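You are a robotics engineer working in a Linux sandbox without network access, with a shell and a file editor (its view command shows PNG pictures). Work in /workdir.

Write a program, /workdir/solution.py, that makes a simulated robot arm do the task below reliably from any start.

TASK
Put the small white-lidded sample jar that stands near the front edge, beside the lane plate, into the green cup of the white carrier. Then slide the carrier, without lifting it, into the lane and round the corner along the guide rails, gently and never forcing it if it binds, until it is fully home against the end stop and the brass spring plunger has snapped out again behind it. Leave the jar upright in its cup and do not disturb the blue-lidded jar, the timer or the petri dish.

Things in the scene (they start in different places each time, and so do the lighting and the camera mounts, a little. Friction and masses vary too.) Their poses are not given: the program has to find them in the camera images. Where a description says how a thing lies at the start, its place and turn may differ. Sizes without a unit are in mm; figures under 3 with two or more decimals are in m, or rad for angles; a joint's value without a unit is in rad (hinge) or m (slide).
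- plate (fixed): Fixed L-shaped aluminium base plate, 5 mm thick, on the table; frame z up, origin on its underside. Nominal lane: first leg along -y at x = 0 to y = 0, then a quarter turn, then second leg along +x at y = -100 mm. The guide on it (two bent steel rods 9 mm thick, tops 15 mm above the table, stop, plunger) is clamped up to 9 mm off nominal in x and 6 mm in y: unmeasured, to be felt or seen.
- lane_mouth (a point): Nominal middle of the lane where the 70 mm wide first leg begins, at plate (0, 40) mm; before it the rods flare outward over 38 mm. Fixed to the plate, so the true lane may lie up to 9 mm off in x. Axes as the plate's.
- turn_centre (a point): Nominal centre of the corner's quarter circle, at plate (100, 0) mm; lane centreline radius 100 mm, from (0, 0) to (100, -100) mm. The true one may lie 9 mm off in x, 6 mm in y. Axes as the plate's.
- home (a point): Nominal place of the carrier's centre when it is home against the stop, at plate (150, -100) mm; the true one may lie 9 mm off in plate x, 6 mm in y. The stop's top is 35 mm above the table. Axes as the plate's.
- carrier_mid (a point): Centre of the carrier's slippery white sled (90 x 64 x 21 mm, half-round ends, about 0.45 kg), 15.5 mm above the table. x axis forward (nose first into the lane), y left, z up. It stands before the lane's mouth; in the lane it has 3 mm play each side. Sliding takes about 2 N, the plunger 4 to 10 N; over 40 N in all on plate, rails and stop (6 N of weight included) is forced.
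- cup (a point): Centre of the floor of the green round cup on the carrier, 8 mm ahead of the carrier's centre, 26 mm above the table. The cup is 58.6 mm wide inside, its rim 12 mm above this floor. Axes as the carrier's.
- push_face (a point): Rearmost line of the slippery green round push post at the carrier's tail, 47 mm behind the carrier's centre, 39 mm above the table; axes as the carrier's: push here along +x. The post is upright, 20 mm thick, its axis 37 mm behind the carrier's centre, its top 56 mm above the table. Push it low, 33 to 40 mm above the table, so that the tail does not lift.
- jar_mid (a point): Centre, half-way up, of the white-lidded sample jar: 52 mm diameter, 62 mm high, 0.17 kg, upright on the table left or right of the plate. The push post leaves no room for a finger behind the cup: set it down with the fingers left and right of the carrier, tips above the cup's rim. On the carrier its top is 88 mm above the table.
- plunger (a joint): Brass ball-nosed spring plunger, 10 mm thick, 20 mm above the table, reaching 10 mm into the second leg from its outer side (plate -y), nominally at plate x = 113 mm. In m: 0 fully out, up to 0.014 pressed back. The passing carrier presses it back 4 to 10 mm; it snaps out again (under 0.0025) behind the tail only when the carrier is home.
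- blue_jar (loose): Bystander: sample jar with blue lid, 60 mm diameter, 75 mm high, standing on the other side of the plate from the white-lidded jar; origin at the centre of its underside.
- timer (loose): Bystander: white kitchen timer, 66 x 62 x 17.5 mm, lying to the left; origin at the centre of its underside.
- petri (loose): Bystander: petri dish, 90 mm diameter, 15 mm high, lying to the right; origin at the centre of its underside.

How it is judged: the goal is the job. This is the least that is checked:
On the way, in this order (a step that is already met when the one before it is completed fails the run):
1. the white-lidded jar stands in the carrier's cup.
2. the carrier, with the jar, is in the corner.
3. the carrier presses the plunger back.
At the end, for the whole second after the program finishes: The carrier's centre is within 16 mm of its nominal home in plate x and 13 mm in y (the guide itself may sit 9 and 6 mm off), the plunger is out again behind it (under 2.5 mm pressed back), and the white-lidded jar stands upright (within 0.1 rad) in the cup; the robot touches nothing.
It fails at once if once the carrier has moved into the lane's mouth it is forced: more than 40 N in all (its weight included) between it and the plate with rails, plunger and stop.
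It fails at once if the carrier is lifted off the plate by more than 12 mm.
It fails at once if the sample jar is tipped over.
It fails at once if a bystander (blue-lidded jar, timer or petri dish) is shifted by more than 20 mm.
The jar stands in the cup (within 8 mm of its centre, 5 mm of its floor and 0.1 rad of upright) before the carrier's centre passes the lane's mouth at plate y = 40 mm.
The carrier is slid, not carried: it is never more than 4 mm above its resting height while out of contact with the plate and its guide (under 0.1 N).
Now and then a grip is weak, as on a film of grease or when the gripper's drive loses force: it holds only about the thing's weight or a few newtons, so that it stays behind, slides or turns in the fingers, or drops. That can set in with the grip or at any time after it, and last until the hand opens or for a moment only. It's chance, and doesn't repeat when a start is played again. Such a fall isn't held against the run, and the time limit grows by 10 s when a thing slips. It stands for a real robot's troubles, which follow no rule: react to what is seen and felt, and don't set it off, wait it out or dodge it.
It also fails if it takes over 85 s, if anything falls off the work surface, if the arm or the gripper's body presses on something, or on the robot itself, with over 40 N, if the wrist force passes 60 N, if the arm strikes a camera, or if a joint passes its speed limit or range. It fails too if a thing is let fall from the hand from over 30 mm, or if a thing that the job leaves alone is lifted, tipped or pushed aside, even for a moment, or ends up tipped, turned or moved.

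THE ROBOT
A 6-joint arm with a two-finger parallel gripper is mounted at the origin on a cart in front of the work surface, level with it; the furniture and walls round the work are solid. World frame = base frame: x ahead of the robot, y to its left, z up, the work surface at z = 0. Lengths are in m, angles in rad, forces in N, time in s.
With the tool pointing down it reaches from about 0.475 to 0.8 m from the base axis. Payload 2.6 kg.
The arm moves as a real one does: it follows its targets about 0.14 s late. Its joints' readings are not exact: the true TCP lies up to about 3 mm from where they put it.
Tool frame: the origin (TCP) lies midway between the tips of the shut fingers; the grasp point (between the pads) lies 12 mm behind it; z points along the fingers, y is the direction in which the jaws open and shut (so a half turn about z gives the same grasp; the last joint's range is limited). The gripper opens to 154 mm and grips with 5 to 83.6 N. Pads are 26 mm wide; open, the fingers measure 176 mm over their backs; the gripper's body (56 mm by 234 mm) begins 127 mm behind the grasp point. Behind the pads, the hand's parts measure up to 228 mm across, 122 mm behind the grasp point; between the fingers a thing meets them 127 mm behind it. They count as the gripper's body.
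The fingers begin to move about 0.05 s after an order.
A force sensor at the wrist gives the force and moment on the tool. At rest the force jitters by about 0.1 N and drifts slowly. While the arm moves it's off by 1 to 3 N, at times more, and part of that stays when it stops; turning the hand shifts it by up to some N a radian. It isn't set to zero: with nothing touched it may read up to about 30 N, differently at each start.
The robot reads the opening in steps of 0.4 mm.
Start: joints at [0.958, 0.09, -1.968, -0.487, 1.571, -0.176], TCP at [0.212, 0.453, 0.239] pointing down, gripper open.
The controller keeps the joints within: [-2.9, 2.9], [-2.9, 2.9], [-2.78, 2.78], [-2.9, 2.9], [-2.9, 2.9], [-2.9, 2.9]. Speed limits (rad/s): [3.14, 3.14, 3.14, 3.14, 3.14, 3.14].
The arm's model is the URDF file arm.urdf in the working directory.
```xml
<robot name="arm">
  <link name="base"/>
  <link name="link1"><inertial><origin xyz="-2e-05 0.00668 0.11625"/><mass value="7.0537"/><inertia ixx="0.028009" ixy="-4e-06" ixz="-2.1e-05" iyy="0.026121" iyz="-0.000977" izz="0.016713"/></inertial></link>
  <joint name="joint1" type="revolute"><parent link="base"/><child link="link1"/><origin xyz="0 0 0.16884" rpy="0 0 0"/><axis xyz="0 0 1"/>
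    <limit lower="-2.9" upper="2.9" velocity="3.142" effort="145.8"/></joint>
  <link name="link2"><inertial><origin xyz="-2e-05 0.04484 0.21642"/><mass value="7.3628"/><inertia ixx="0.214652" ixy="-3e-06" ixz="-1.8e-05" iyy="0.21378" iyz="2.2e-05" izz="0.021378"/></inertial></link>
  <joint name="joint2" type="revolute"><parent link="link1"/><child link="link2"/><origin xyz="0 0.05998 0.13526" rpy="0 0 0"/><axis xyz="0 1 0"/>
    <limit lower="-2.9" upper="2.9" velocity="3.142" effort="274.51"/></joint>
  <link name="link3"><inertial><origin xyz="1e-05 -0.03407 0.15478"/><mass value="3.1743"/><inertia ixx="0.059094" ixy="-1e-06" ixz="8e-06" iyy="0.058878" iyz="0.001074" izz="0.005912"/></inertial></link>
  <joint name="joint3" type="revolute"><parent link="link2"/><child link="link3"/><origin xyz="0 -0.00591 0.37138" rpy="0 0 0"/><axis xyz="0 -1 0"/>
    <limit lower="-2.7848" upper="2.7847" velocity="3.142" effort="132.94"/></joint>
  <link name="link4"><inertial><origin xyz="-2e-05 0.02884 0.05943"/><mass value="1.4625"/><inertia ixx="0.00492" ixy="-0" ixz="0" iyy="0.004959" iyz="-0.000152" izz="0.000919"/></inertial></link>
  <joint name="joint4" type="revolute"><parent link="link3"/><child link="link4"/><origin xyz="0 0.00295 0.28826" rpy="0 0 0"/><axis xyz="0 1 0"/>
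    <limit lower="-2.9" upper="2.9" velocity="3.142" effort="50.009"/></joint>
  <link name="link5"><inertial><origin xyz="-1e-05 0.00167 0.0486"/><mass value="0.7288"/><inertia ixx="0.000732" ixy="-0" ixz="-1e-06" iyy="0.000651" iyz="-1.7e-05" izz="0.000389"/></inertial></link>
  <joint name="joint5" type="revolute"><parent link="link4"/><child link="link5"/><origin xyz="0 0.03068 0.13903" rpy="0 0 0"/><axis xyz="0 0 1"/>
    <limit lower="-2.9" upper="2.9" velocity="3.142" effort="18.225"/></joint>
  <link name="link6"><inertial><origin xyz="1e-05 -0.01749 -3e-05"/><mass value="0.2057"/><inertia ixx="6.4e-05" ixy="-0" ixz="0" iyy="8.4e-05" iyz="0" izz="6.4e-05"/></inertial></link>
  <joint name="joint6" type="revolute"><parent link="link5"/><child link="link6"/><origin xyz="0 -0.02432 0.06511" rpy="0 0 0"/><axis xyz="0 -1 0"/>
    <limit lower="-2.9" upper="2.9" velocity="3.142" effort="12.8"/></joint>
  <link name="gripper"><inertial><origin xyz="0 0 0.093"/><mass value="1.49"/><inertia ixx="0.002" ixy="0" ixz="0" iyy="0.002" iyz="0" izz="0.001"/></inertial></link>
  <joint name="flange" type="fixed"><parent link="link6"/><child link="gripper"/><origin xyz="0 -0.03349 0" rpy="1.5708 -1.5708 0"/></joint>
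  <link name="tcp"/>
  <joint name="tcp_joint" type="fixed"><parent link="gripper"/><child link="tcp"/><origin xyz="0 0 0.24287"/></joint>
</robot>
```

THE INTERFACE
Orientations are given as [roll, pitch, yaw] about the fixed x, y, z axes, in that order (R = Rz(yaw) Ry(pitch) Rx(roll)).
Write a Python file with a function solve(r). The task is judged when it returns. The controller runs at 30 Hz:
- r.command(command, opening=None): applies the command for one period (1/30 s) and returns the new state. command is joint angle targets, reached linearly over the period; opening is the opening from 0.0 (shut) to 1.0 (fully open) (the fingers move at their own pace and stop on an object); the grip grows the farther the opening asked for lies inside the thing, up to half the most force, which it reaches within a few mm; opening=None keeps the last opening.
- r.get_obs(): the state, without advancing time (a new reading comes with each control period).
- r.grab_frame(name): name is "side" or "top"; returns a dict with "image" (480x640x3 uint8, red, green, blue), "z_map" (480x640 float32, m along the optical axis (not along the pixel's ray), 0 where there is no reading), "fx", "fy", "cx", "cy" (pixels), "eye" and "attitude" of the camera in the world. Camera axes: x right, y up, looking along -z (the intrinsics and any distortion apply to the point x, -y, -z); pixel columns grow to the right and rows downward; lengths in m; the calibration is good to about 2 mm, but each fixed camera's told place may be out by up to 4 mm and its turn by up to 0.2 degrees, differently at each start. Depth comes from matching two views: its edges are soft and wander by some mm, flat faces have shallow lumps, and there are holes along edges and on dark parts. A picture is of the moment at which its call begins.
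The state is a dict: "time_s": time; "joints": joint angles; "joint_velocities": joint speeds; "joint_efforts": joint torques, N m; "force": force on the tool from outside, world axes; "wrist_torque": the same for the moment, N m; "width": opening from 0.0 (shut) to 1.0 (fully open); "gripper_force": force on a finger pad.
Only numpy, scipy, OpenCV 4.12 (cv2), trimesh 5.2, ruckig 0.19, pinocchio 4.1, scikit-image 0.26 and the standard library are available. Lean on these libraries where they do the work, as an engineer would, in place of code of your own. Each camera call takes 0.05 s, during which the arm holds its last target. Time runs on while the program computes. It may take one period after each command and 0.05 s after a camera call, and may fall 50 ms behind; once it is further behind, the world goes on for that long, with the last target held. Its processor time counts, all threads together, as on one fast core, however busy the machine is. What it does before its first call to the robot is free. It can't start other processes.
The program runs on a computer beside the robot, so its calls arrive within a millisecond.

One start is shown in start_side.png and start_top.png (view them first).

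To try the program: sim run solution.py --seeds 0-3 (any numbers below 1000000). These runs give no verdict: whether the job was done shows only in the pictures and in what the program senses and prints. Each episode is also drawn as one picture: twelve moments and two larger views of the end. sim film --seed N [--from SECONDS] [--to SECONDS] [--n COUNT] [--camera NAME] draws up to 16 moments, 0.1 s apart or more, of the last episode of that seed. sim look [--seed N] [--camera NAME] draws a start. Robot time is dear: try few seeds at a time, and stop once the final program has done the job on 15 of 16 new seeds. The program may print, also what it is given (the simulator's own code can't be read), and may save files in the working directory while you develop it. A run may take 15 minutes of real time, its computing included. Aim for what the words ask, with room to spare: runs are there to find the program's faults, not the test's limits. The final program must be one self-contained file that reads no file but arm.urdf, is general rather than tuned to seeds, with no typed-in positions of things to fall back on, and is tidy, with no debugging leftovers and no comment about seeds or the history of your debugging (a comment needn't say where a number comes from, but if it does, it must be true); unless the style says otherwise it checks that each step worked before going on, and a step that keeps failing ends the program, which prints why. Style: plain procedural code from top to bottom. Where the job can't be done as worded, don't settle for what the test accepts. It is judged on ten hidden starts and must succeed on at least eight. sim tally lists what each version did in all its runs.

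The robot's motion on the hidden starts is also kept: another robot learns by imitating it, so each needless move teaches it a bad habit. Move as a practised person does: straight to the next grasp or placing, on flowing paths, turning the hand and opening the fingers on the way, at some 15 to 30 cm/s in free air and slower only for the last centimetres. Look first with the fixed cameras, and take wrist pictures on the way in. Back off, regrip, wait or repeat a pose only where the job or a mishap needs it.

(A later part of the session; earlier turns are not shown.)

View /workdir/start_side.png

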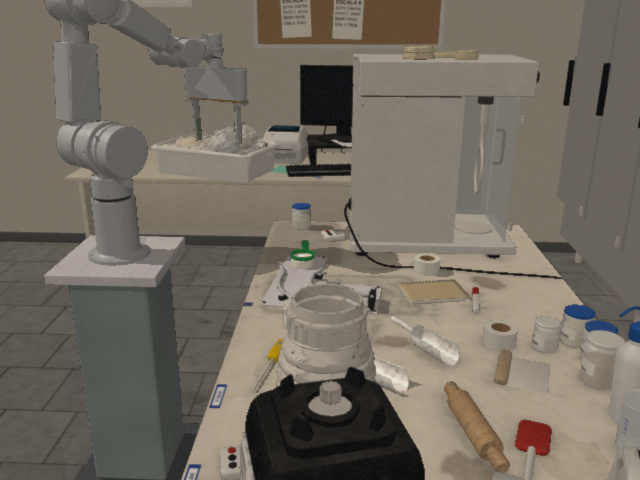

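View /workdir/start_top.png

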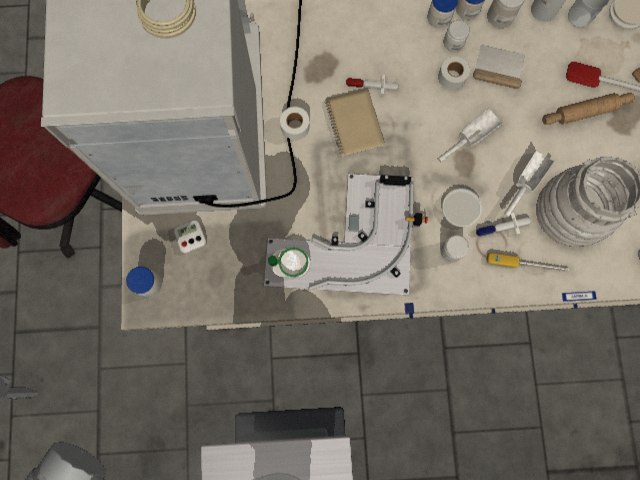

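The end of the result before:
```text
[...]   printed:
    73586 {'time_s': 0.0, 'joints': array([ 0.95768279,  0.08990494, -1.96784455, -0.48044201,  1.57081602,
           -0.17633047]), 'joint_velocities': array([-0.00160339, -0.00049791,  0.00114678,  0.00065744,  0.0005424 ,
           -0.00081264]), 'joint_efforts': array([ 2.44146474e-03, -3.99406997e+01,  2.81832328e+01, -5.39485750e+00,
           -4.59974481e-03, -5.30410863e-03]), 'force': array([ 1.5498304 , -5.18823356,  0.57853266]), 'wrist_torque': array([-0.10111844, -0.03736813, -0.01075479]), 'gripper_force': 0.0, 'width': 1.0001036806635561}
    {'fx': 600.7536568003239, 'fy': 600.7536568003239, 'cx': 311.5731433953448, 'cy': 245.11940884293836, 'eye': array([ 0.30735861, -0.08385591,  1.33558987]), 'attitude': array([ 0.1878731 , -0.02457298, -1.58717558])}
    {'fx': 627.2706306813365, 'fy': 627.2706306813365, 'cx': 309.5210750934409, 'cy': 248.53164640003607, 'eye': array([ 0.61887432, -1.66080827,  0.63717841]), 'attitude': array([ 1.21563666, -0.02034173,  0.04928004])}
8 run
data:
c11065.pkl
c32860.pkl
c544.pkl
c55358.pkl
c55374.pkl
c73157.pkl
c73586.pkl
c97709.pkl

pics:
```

```bash
cd /workdir; i=0; for n in 32860 55358 544 55374 73157 11065 97709 73586; do mv data/c$n.pkl data/s$i.pkl; i=$((i+1)); done
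cat > v.py <<'E'
import numpy as np, pickle, cv2
from scipy.spatial.transform import Rotation as Ro
def load(i): return pickle.load(open(f'data/s{i}.pkl','rb'))
def cloud(f,z=None):
    z=f['z_map'] if z is None else z
    v,u=np.mgrid[:480,:640]
    P=np.stack([(u-f['cx'])/f['fx']*z,-(v-f['cy'])/f['fy']*z,-z],-1)
    return P@Ro.from_euler('xyz',f['attitude']).as_matrix().T+f['eye']
def proj(f,P):
    c=(P-f['eye'])@Ro.from_euler('xyz',f['attitude']).as_matrix()
    return np.stack([f['cx']+f['fx']*c[...,0]/-c[...,2],f['cy']-f['fy']*c[...,1]/-c[...,2]],-1)
def ortho(f,img,h,x=(0.40,0.80),y=(-0.5,0.4),res=0.001):
    X,Y=np.meshgrid(np.arange(x[1],x[0],-res),np.arange(y[1],y[0],-res),indexing='ij')
    uv=proj(f,np.stack([X,Y,X*0+h],-1)).astype('f4')
    return cv2.remap(img,uv[...,0],uv[...,1],cv2.INTER_CUBIC)
if __name__=='__main__':
    ims=[ortho(load(i)[1][0],load(i)[1][0]['image'],0.005) for i in range(8)]
    cv2.imwrite('a.png',np.vstack([np.hstack(ims[i:i+2]) for i in range(0,8,2)])[...,::-1])
    o,fs,s=load(0)
    im=np.mean([f['image'] for f in fs],0).astype('u1')
    print(np.std([f['image'] for f in fs],0).mean(), np.median(np.std([f['z_map'] for f in fs],0)))
    H=cloud(fs[0])[...,2]; H[fs[0]['z_map']==0]=-1
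    c=cv2.applyColorMap(np.clip((H+0.01)/0.09*255,0,255).astype('u1'),cv2.COLORMAP_TURBO)
    sl=np.s_[150:320,230:510]
    cv2.imwrite('b.png',np.vstack([cv2.resize(im[sl][...,::-1],None,fx=5,fy=5,interpolation=cv2.INTER_CUBIC),cv2.resize(c[sl],None,fx=5,fy=5,interpolation=0)]))
E
python3 v.py
```

View /workdir/a.png

View /workdir/b.png

```text
1.4491219662020471 0.0033975393
```

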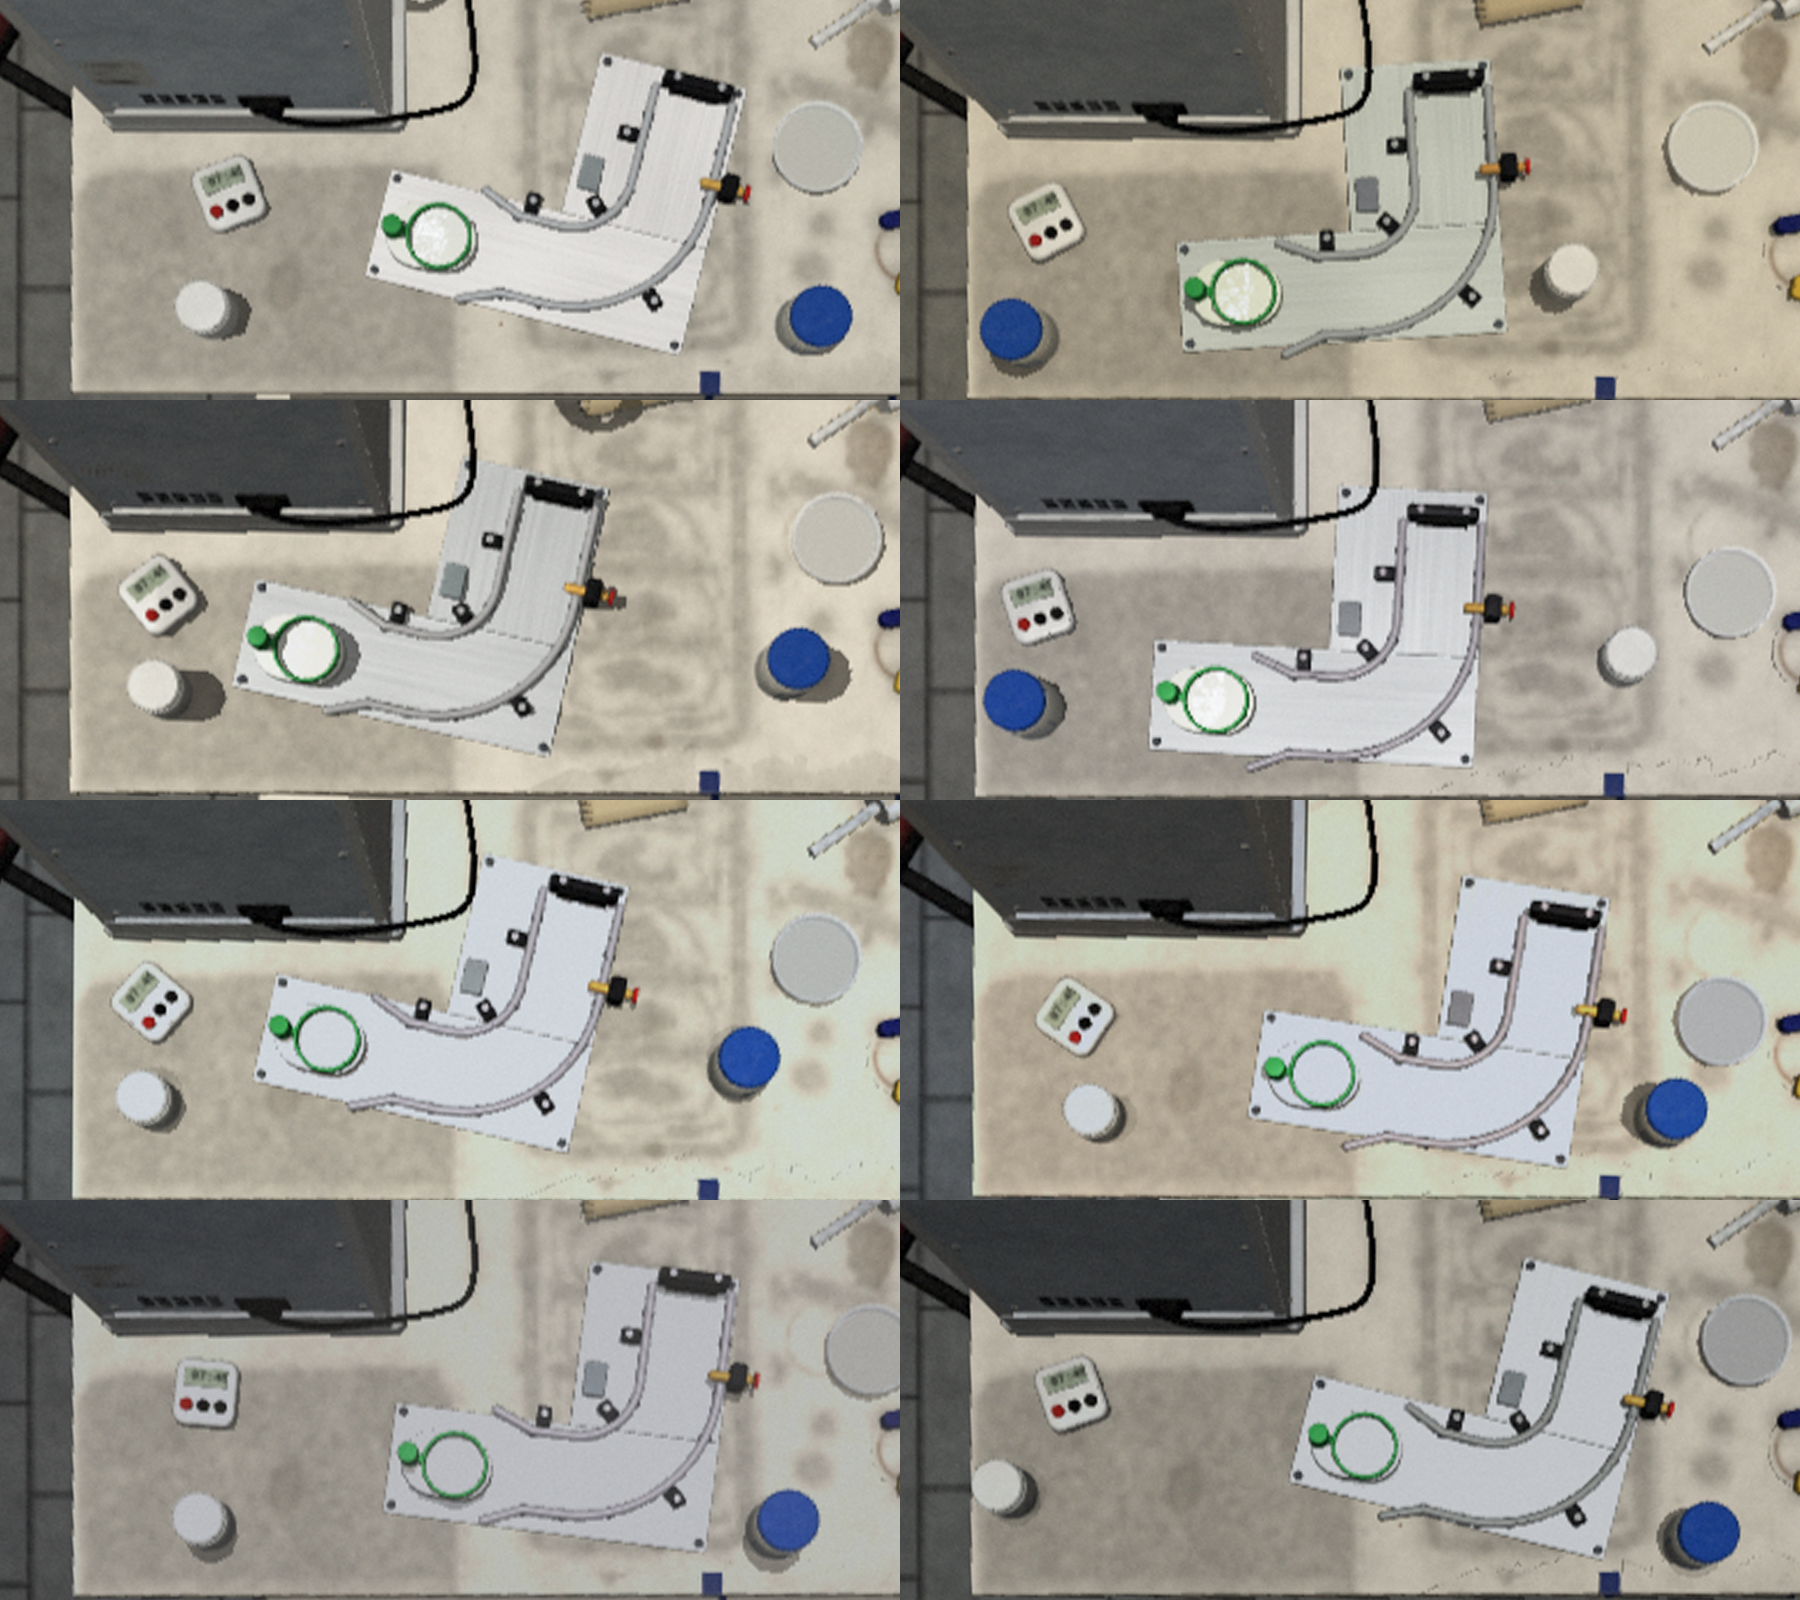

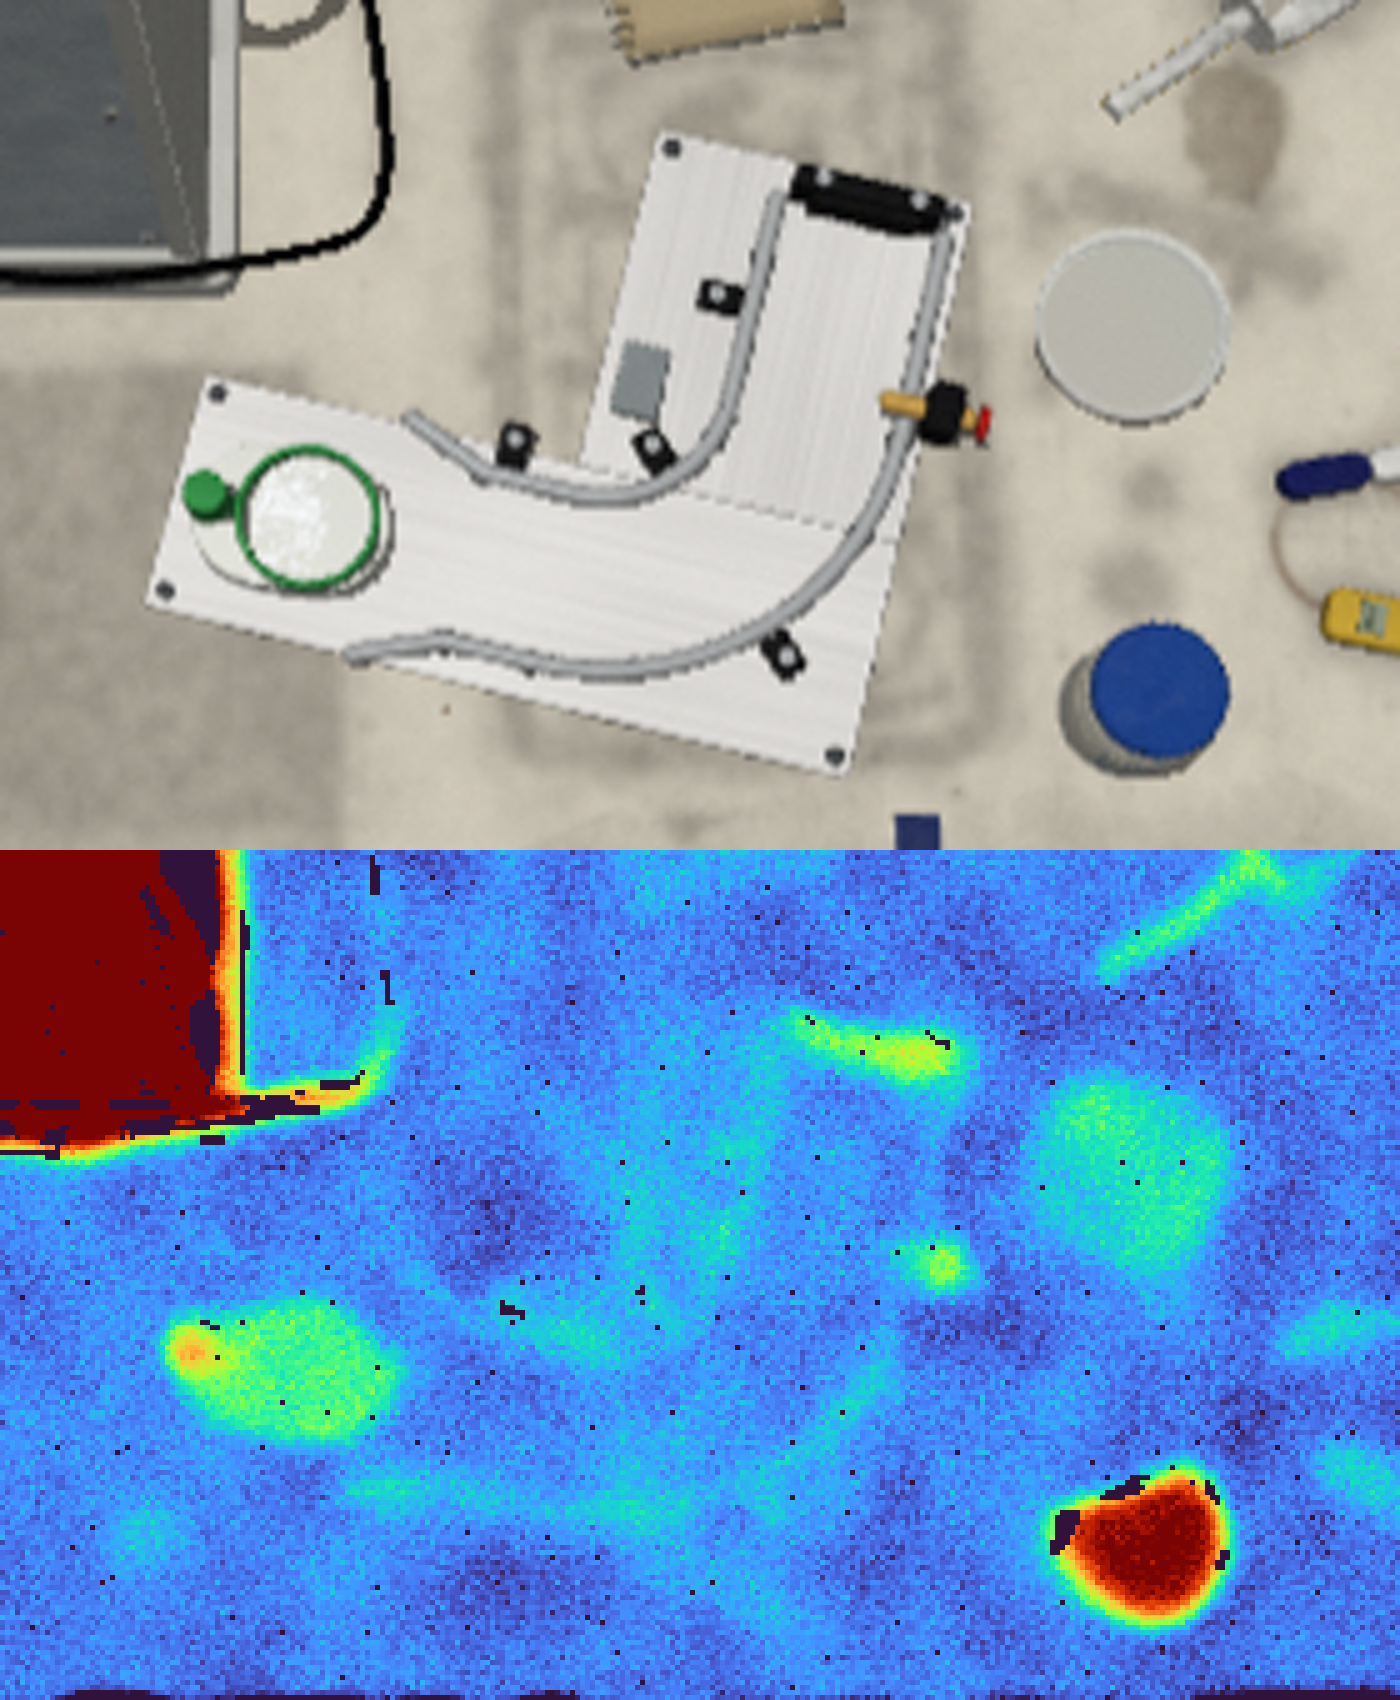

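```bash
cd /workdir; cat > v2.py <<'E'
from v import *
from scipy import ndimage as nd
A=[];B=[]
for i in range(8):
    o,fs,s=load(i); f=fs[0]
    P=cloud(f); ok=f['z_map']>0
    m=ok&(P[...,2]>0.045)&(P[...,2]<0.09)&(P[...,0]<0.62)&(P[...,0]>0.4)
    l,n=nd.label(m)
    for k in range(1,n+1):
        mm=l==k
        c=f['image'][mm].mean(0)
        if 300<mm.sum()<900 and c[2]<1.3*c[0]:
            p=np.median(P[mm],0); print(i,mm.sum(),p.round(3),c.round())
            u,v=proj(f,p).astype(int)
            A.append(cv2.resize(f['image'][v-25:v+25,u-25:u+25],None,fx=8,fy=8,interpolation=cv2.INTER_CUBIC))
    for z0 in (.03,.1,.17,.25,.35,.45):
        m=ok&(P[...,2]>z0)&(P[...,2]<z0+.07)&(P[...,0]>0.6)&(P[...,0]<.75)&(P[...,1]>0.02)&(P[...,1]<.25)
        print('   ',z0,np.percentile(P[m][:,0],[2,50]).round(3),end='')
    print()
    B.append(cv2.resize(s['image'][190:330,230:430],None,fx=4,fy=4,interpolation=cv2.INTER_CUBIC))
cv2.imwrite('a.png',np.vstack([np.hstack(A[:4]),np.hstack(A[4:8])])[...,::-1])
B[7]=cv2.resize(s['image'][25:165,130:330],None,fx=4,fy=4,interpolation=cv2.INTER_CUBIC)
cv2.imwrite('b.png',np.vstack([np.hstack(B[i:i+2]) for i in range(0,8,2)])[...,::-1])
E
python3 v2.py
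```

View /workdir/a.png

View /workdir/b.png

```text
0 636 [ 0.559 -0.638  0.07 ] [129. 126. 120.]
0 341 [0.488 0.185 0.06 ] [207. 206. 199.]
    0.03 [0.651 0.659]    0.1 [0.653 0.663]    0.17 [0.657 0.662]    0.25 [0.658 0.663]    0.35 [0.659 0.664]    0.45 [0.661 0.666]
1 658 [ 0.555 -0.636  0.071] [111. 106.  95.]
1 370 [ 0.523 -0.265  0.054] [212. 206. 191.]
    0.03 [0.646 0.656]    0.1 [0.647 0.659]    0.17 [0.652 0.658]    0.25 [0.655 0.658]    0.35 [0.656 0.659]    0.45 [0.658 0.66 ]
2 664 [ 0.555 -0.643  0.069] [132. 128. 121.]
2 387 [0.501 0.229 0.062] [205. 202. 194.]
    0.03 [0.65 0.66]    0.1 [0.654 0.663]    0.17 [0.659 0.663]    0.25 [0.657 0.662]    0.35 [0.658 0.663]    0.45 [0.66  0.664]
3 622 [ 0.556 -0.635  0.071] [115. 112. 109.]
3 378 [ 0.534 -0.321  0.062] [203. 201. 198.]
    0.03 [0.647 0.659]    0.1 [0.646 0.658]    0.17 [0.655 0.658]    0.25 [0.655 0.661]    0.35 [0.655 0.66 ]    0.45 [0.66  0.663]
4 662 [ 0.549 -0.638  0.069] [120. 118. 112.]
4 413 [0.494 0.245 0.056] [198. 203. 207.]
    0.03 [0.642 0.652]    0.1 [0.646 0.654]    0.17 [0.65  0.656]    0.25 [0.652 0.658]    0.35 [0.653 0.658]    0.45 [0.656 0.66 ]
5 672 [ 0.553 -0.632  0.07 ] [106. 101.  93.]
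5 391 [0.478 0.2   0.055] [191. 195. 195.]
    0.03 [0.644 0.657]    0.1 [0.652 0.657]    0.17 [0.654 0.658]    0.25 [0.655 0.659]    0.35 [0.657 0.66 ]    0.45 [0.659 0.662]
6 600 [ 0.561 -0.641  0.07 ] [107. 105. 103.]
    0.03 [0.647 0.658]    0.1 [0.651 0.66 ]    0.17 [0.658 0.661]    0.25 [0.657 0.662]    0.35 [0.659 0.663]    0.45 [0.661 0.664]
7 575 [ 0.555 -0.636  0.07 ] [90. 88. 85.]
7 392 [0.506 0.284 0.061] [184. 185. 180.]
    0.03 [0.648 0.658]    0.1 [0.65 0.66]    0.17 [0.657 0.661]    0.25 [0.656 0.66 ]    0.35 [0.655 0.658]    0.45 [0.655 0.66 ]
```

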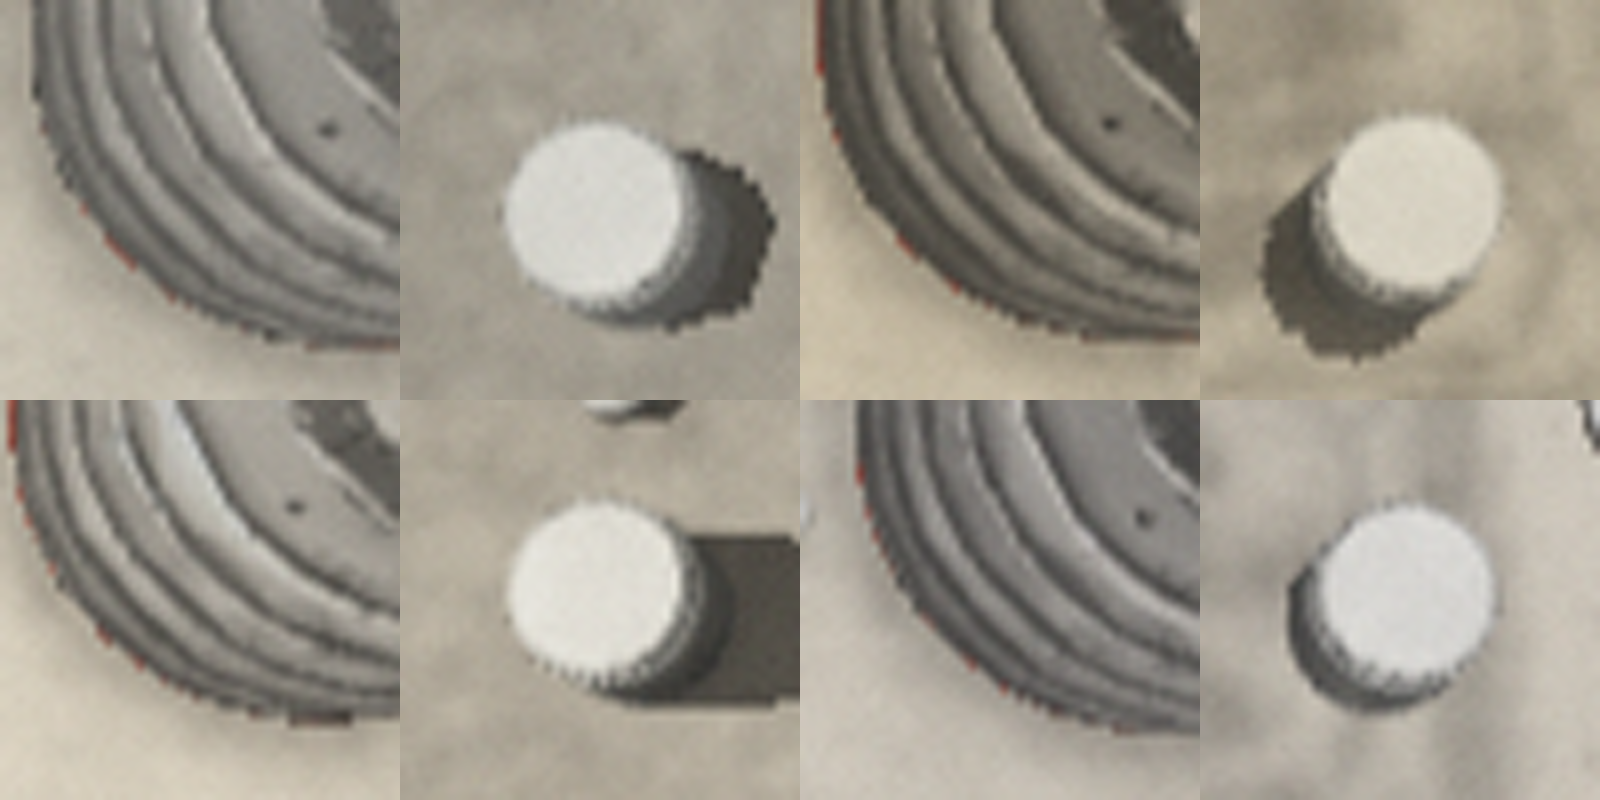

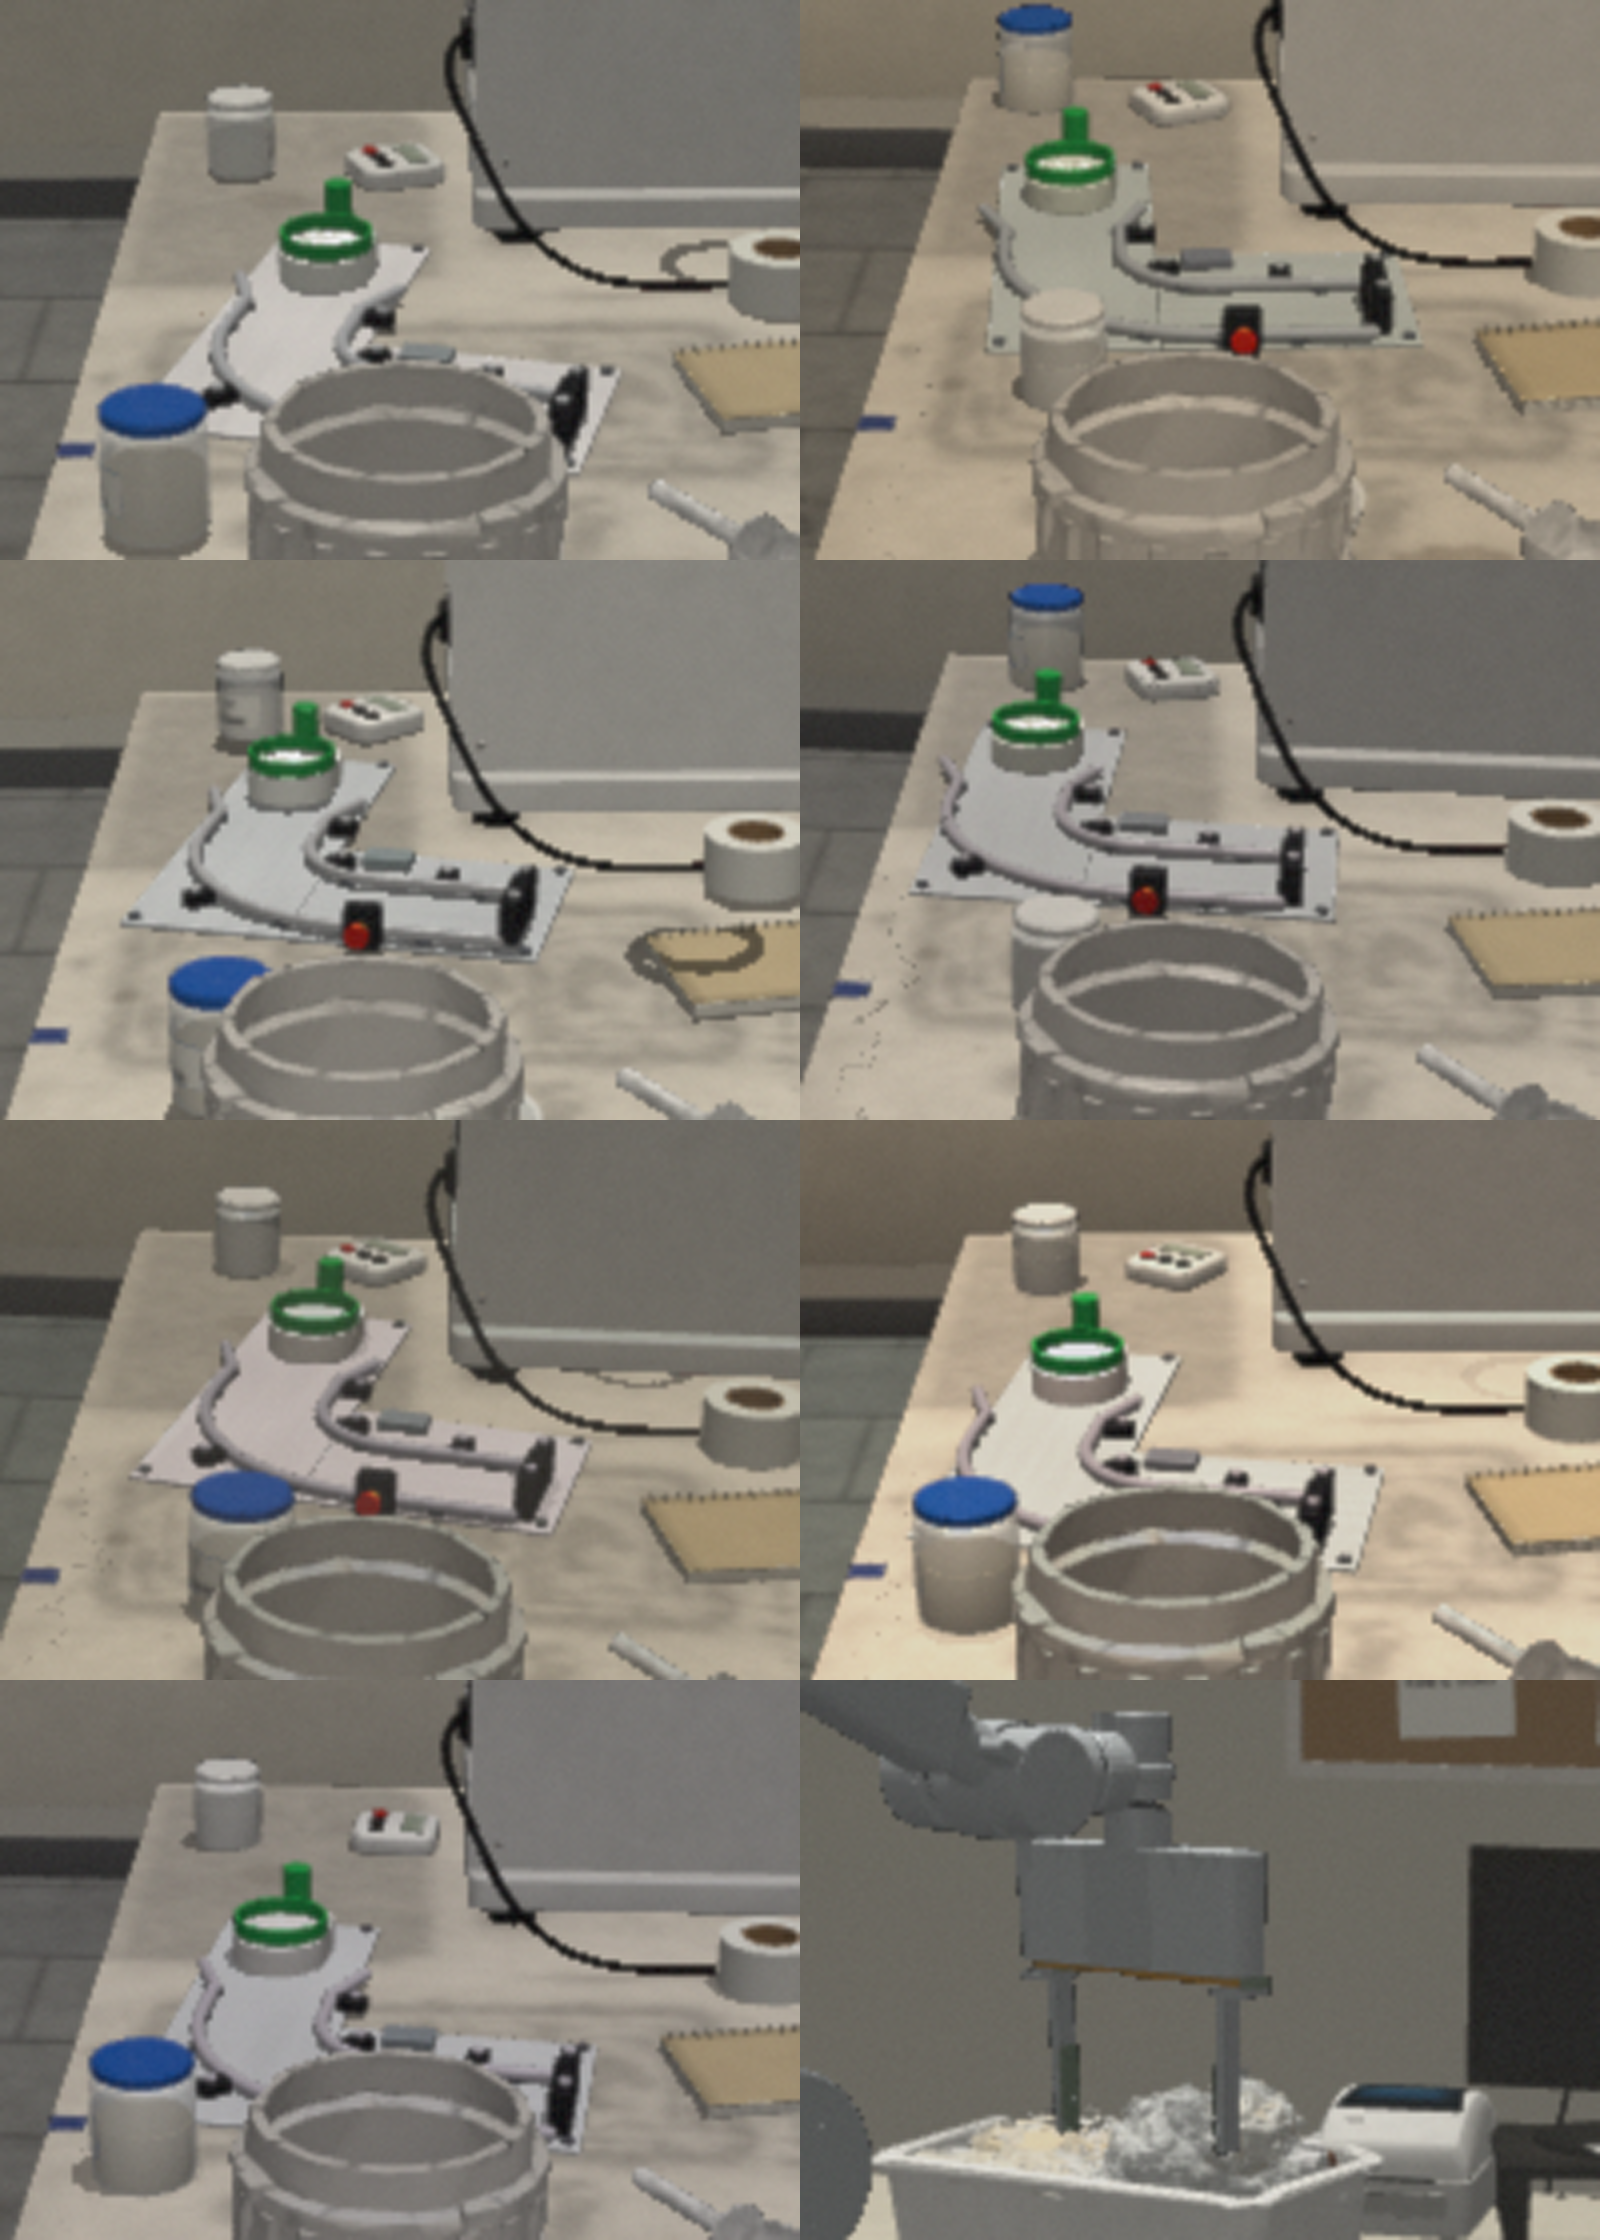

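```bash
cd /workdir; cat > v3.py <<'E'
from v import *
from scipy import ndimage as nd, optimize as op
def lane(s):
    a=np.clip(s/0.1,0,np.pi/2); e=s-a*0.1
    t=np.stack([np.sin(a),-np.cos(a)],-1)
    return np.stack([0.1-0.1*np.cos(a),-0.1*np.sin(a)],-1)+e[:,None]*t, np.stack([-t[:,1],t[:,0]],-1)
def R2(a): return np.array([[np.cos(a),-np.sin(a)],[np.sin(a),np.cos(a)]])
def samp(f,img,xy,z):
    uv=proj(f,np.concatenate([xy,np.full(xy.shape[:-1]+(1,),z)],-1))
    return nd.map_coordinates(img,[uv[...,1],uv[...,0]],order=1)
c,n=lane(np.r_[np.arange(-.04,0,.002),np.arange(.18,.245,.002)])
M=np.vstack([c+n*.0395,c-n*.0395])
out=[]
for i in range(8):
    o,fs,s=load(i); f=fs[0]; im=np.mean([k['image'] for k in fs],0).astype('f4')
    g=im.mean(2); cl=cv2.morphologyEx(g,cv2.MORPH_CLOSE,np.ones((9,9))); d=nd.gaussian_filter(np.minimum(1-g/cl,.25),1)
    px=[(714,185),(1494-900,170),(580,590-400),(1478-900,608-400),(603,989-800),(1590-900,1012-800),(722,1377-1200),(1638-900,1402-1200)][i]
    yaw=[-.25,.04,-.22,-.05,-.23,-.17,-.12,-.25][i]
    p=np.array([.8-px[1]/1e3,.4-px[0]/1e3])-R2(yaw)@[.113,-.14]
    r=op.minimize(lambda q:-samp(f,d,M@R2(q[2]).T+q[:2],.0105).mean(),[*p,yaw],method='Nelder-Mead',options=dict(initial_simplex=np.array([*p,yaw])+np.vstack([[0,0,0],np.diag([.004,.004,.02])]),xatol=1e-5))
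    print(r.x,r.fun); q=r.x
    X,Y=np.meshgrid(np.arange(.25,-.08,-.00025),np.arange(.2,-.2,-.00025),indexing='ij')
    W=np.stack([X,Y],-1)@R2(q[2]).T+q[:2]
    out.append(np.stack([samp(f,im[...,k],W,.0105) for k in (2,1,0)],-1))
a=np.mean(out,0).astype('u1').copy()
c,n=lane(np.arange(-.04,.25,.005))
for p in np.vstack([c+n*.0395,c-n*.0395,c]): cv2.circle(a,(int((.2-p[1])*4000),int((.25-p[0])*4000)),2,(0,0,255),-1)
cv2.imwrite('a.png',a)
E
python3 v3.py
```

View /workdir/a.png

```text
[ 0.53473846 -0.15358521 -0.21130688] -0.22609584033489227
[ 0.50299119 -0.05884119  0.07272191] -0.2030729055404663
[ 0.52329762 -0.02317582 -0.20199824] -0.21171535551548004
[ 0.48050294 -0.02116776 -0.10792776] -0.1717023253440857
[ 0.52833393 -0.03457151 -0.23818459] -0.17894060909748077
[ 0.49428736 -0.12801115 -0.16286838] -0.19743658602237701
[ 0.52137065 -0.1606506  -0.1399414 ] -0.17419111728668213
[ 0.51660197 -0.17277778 -0.22634566] -0.2313159704208374
```

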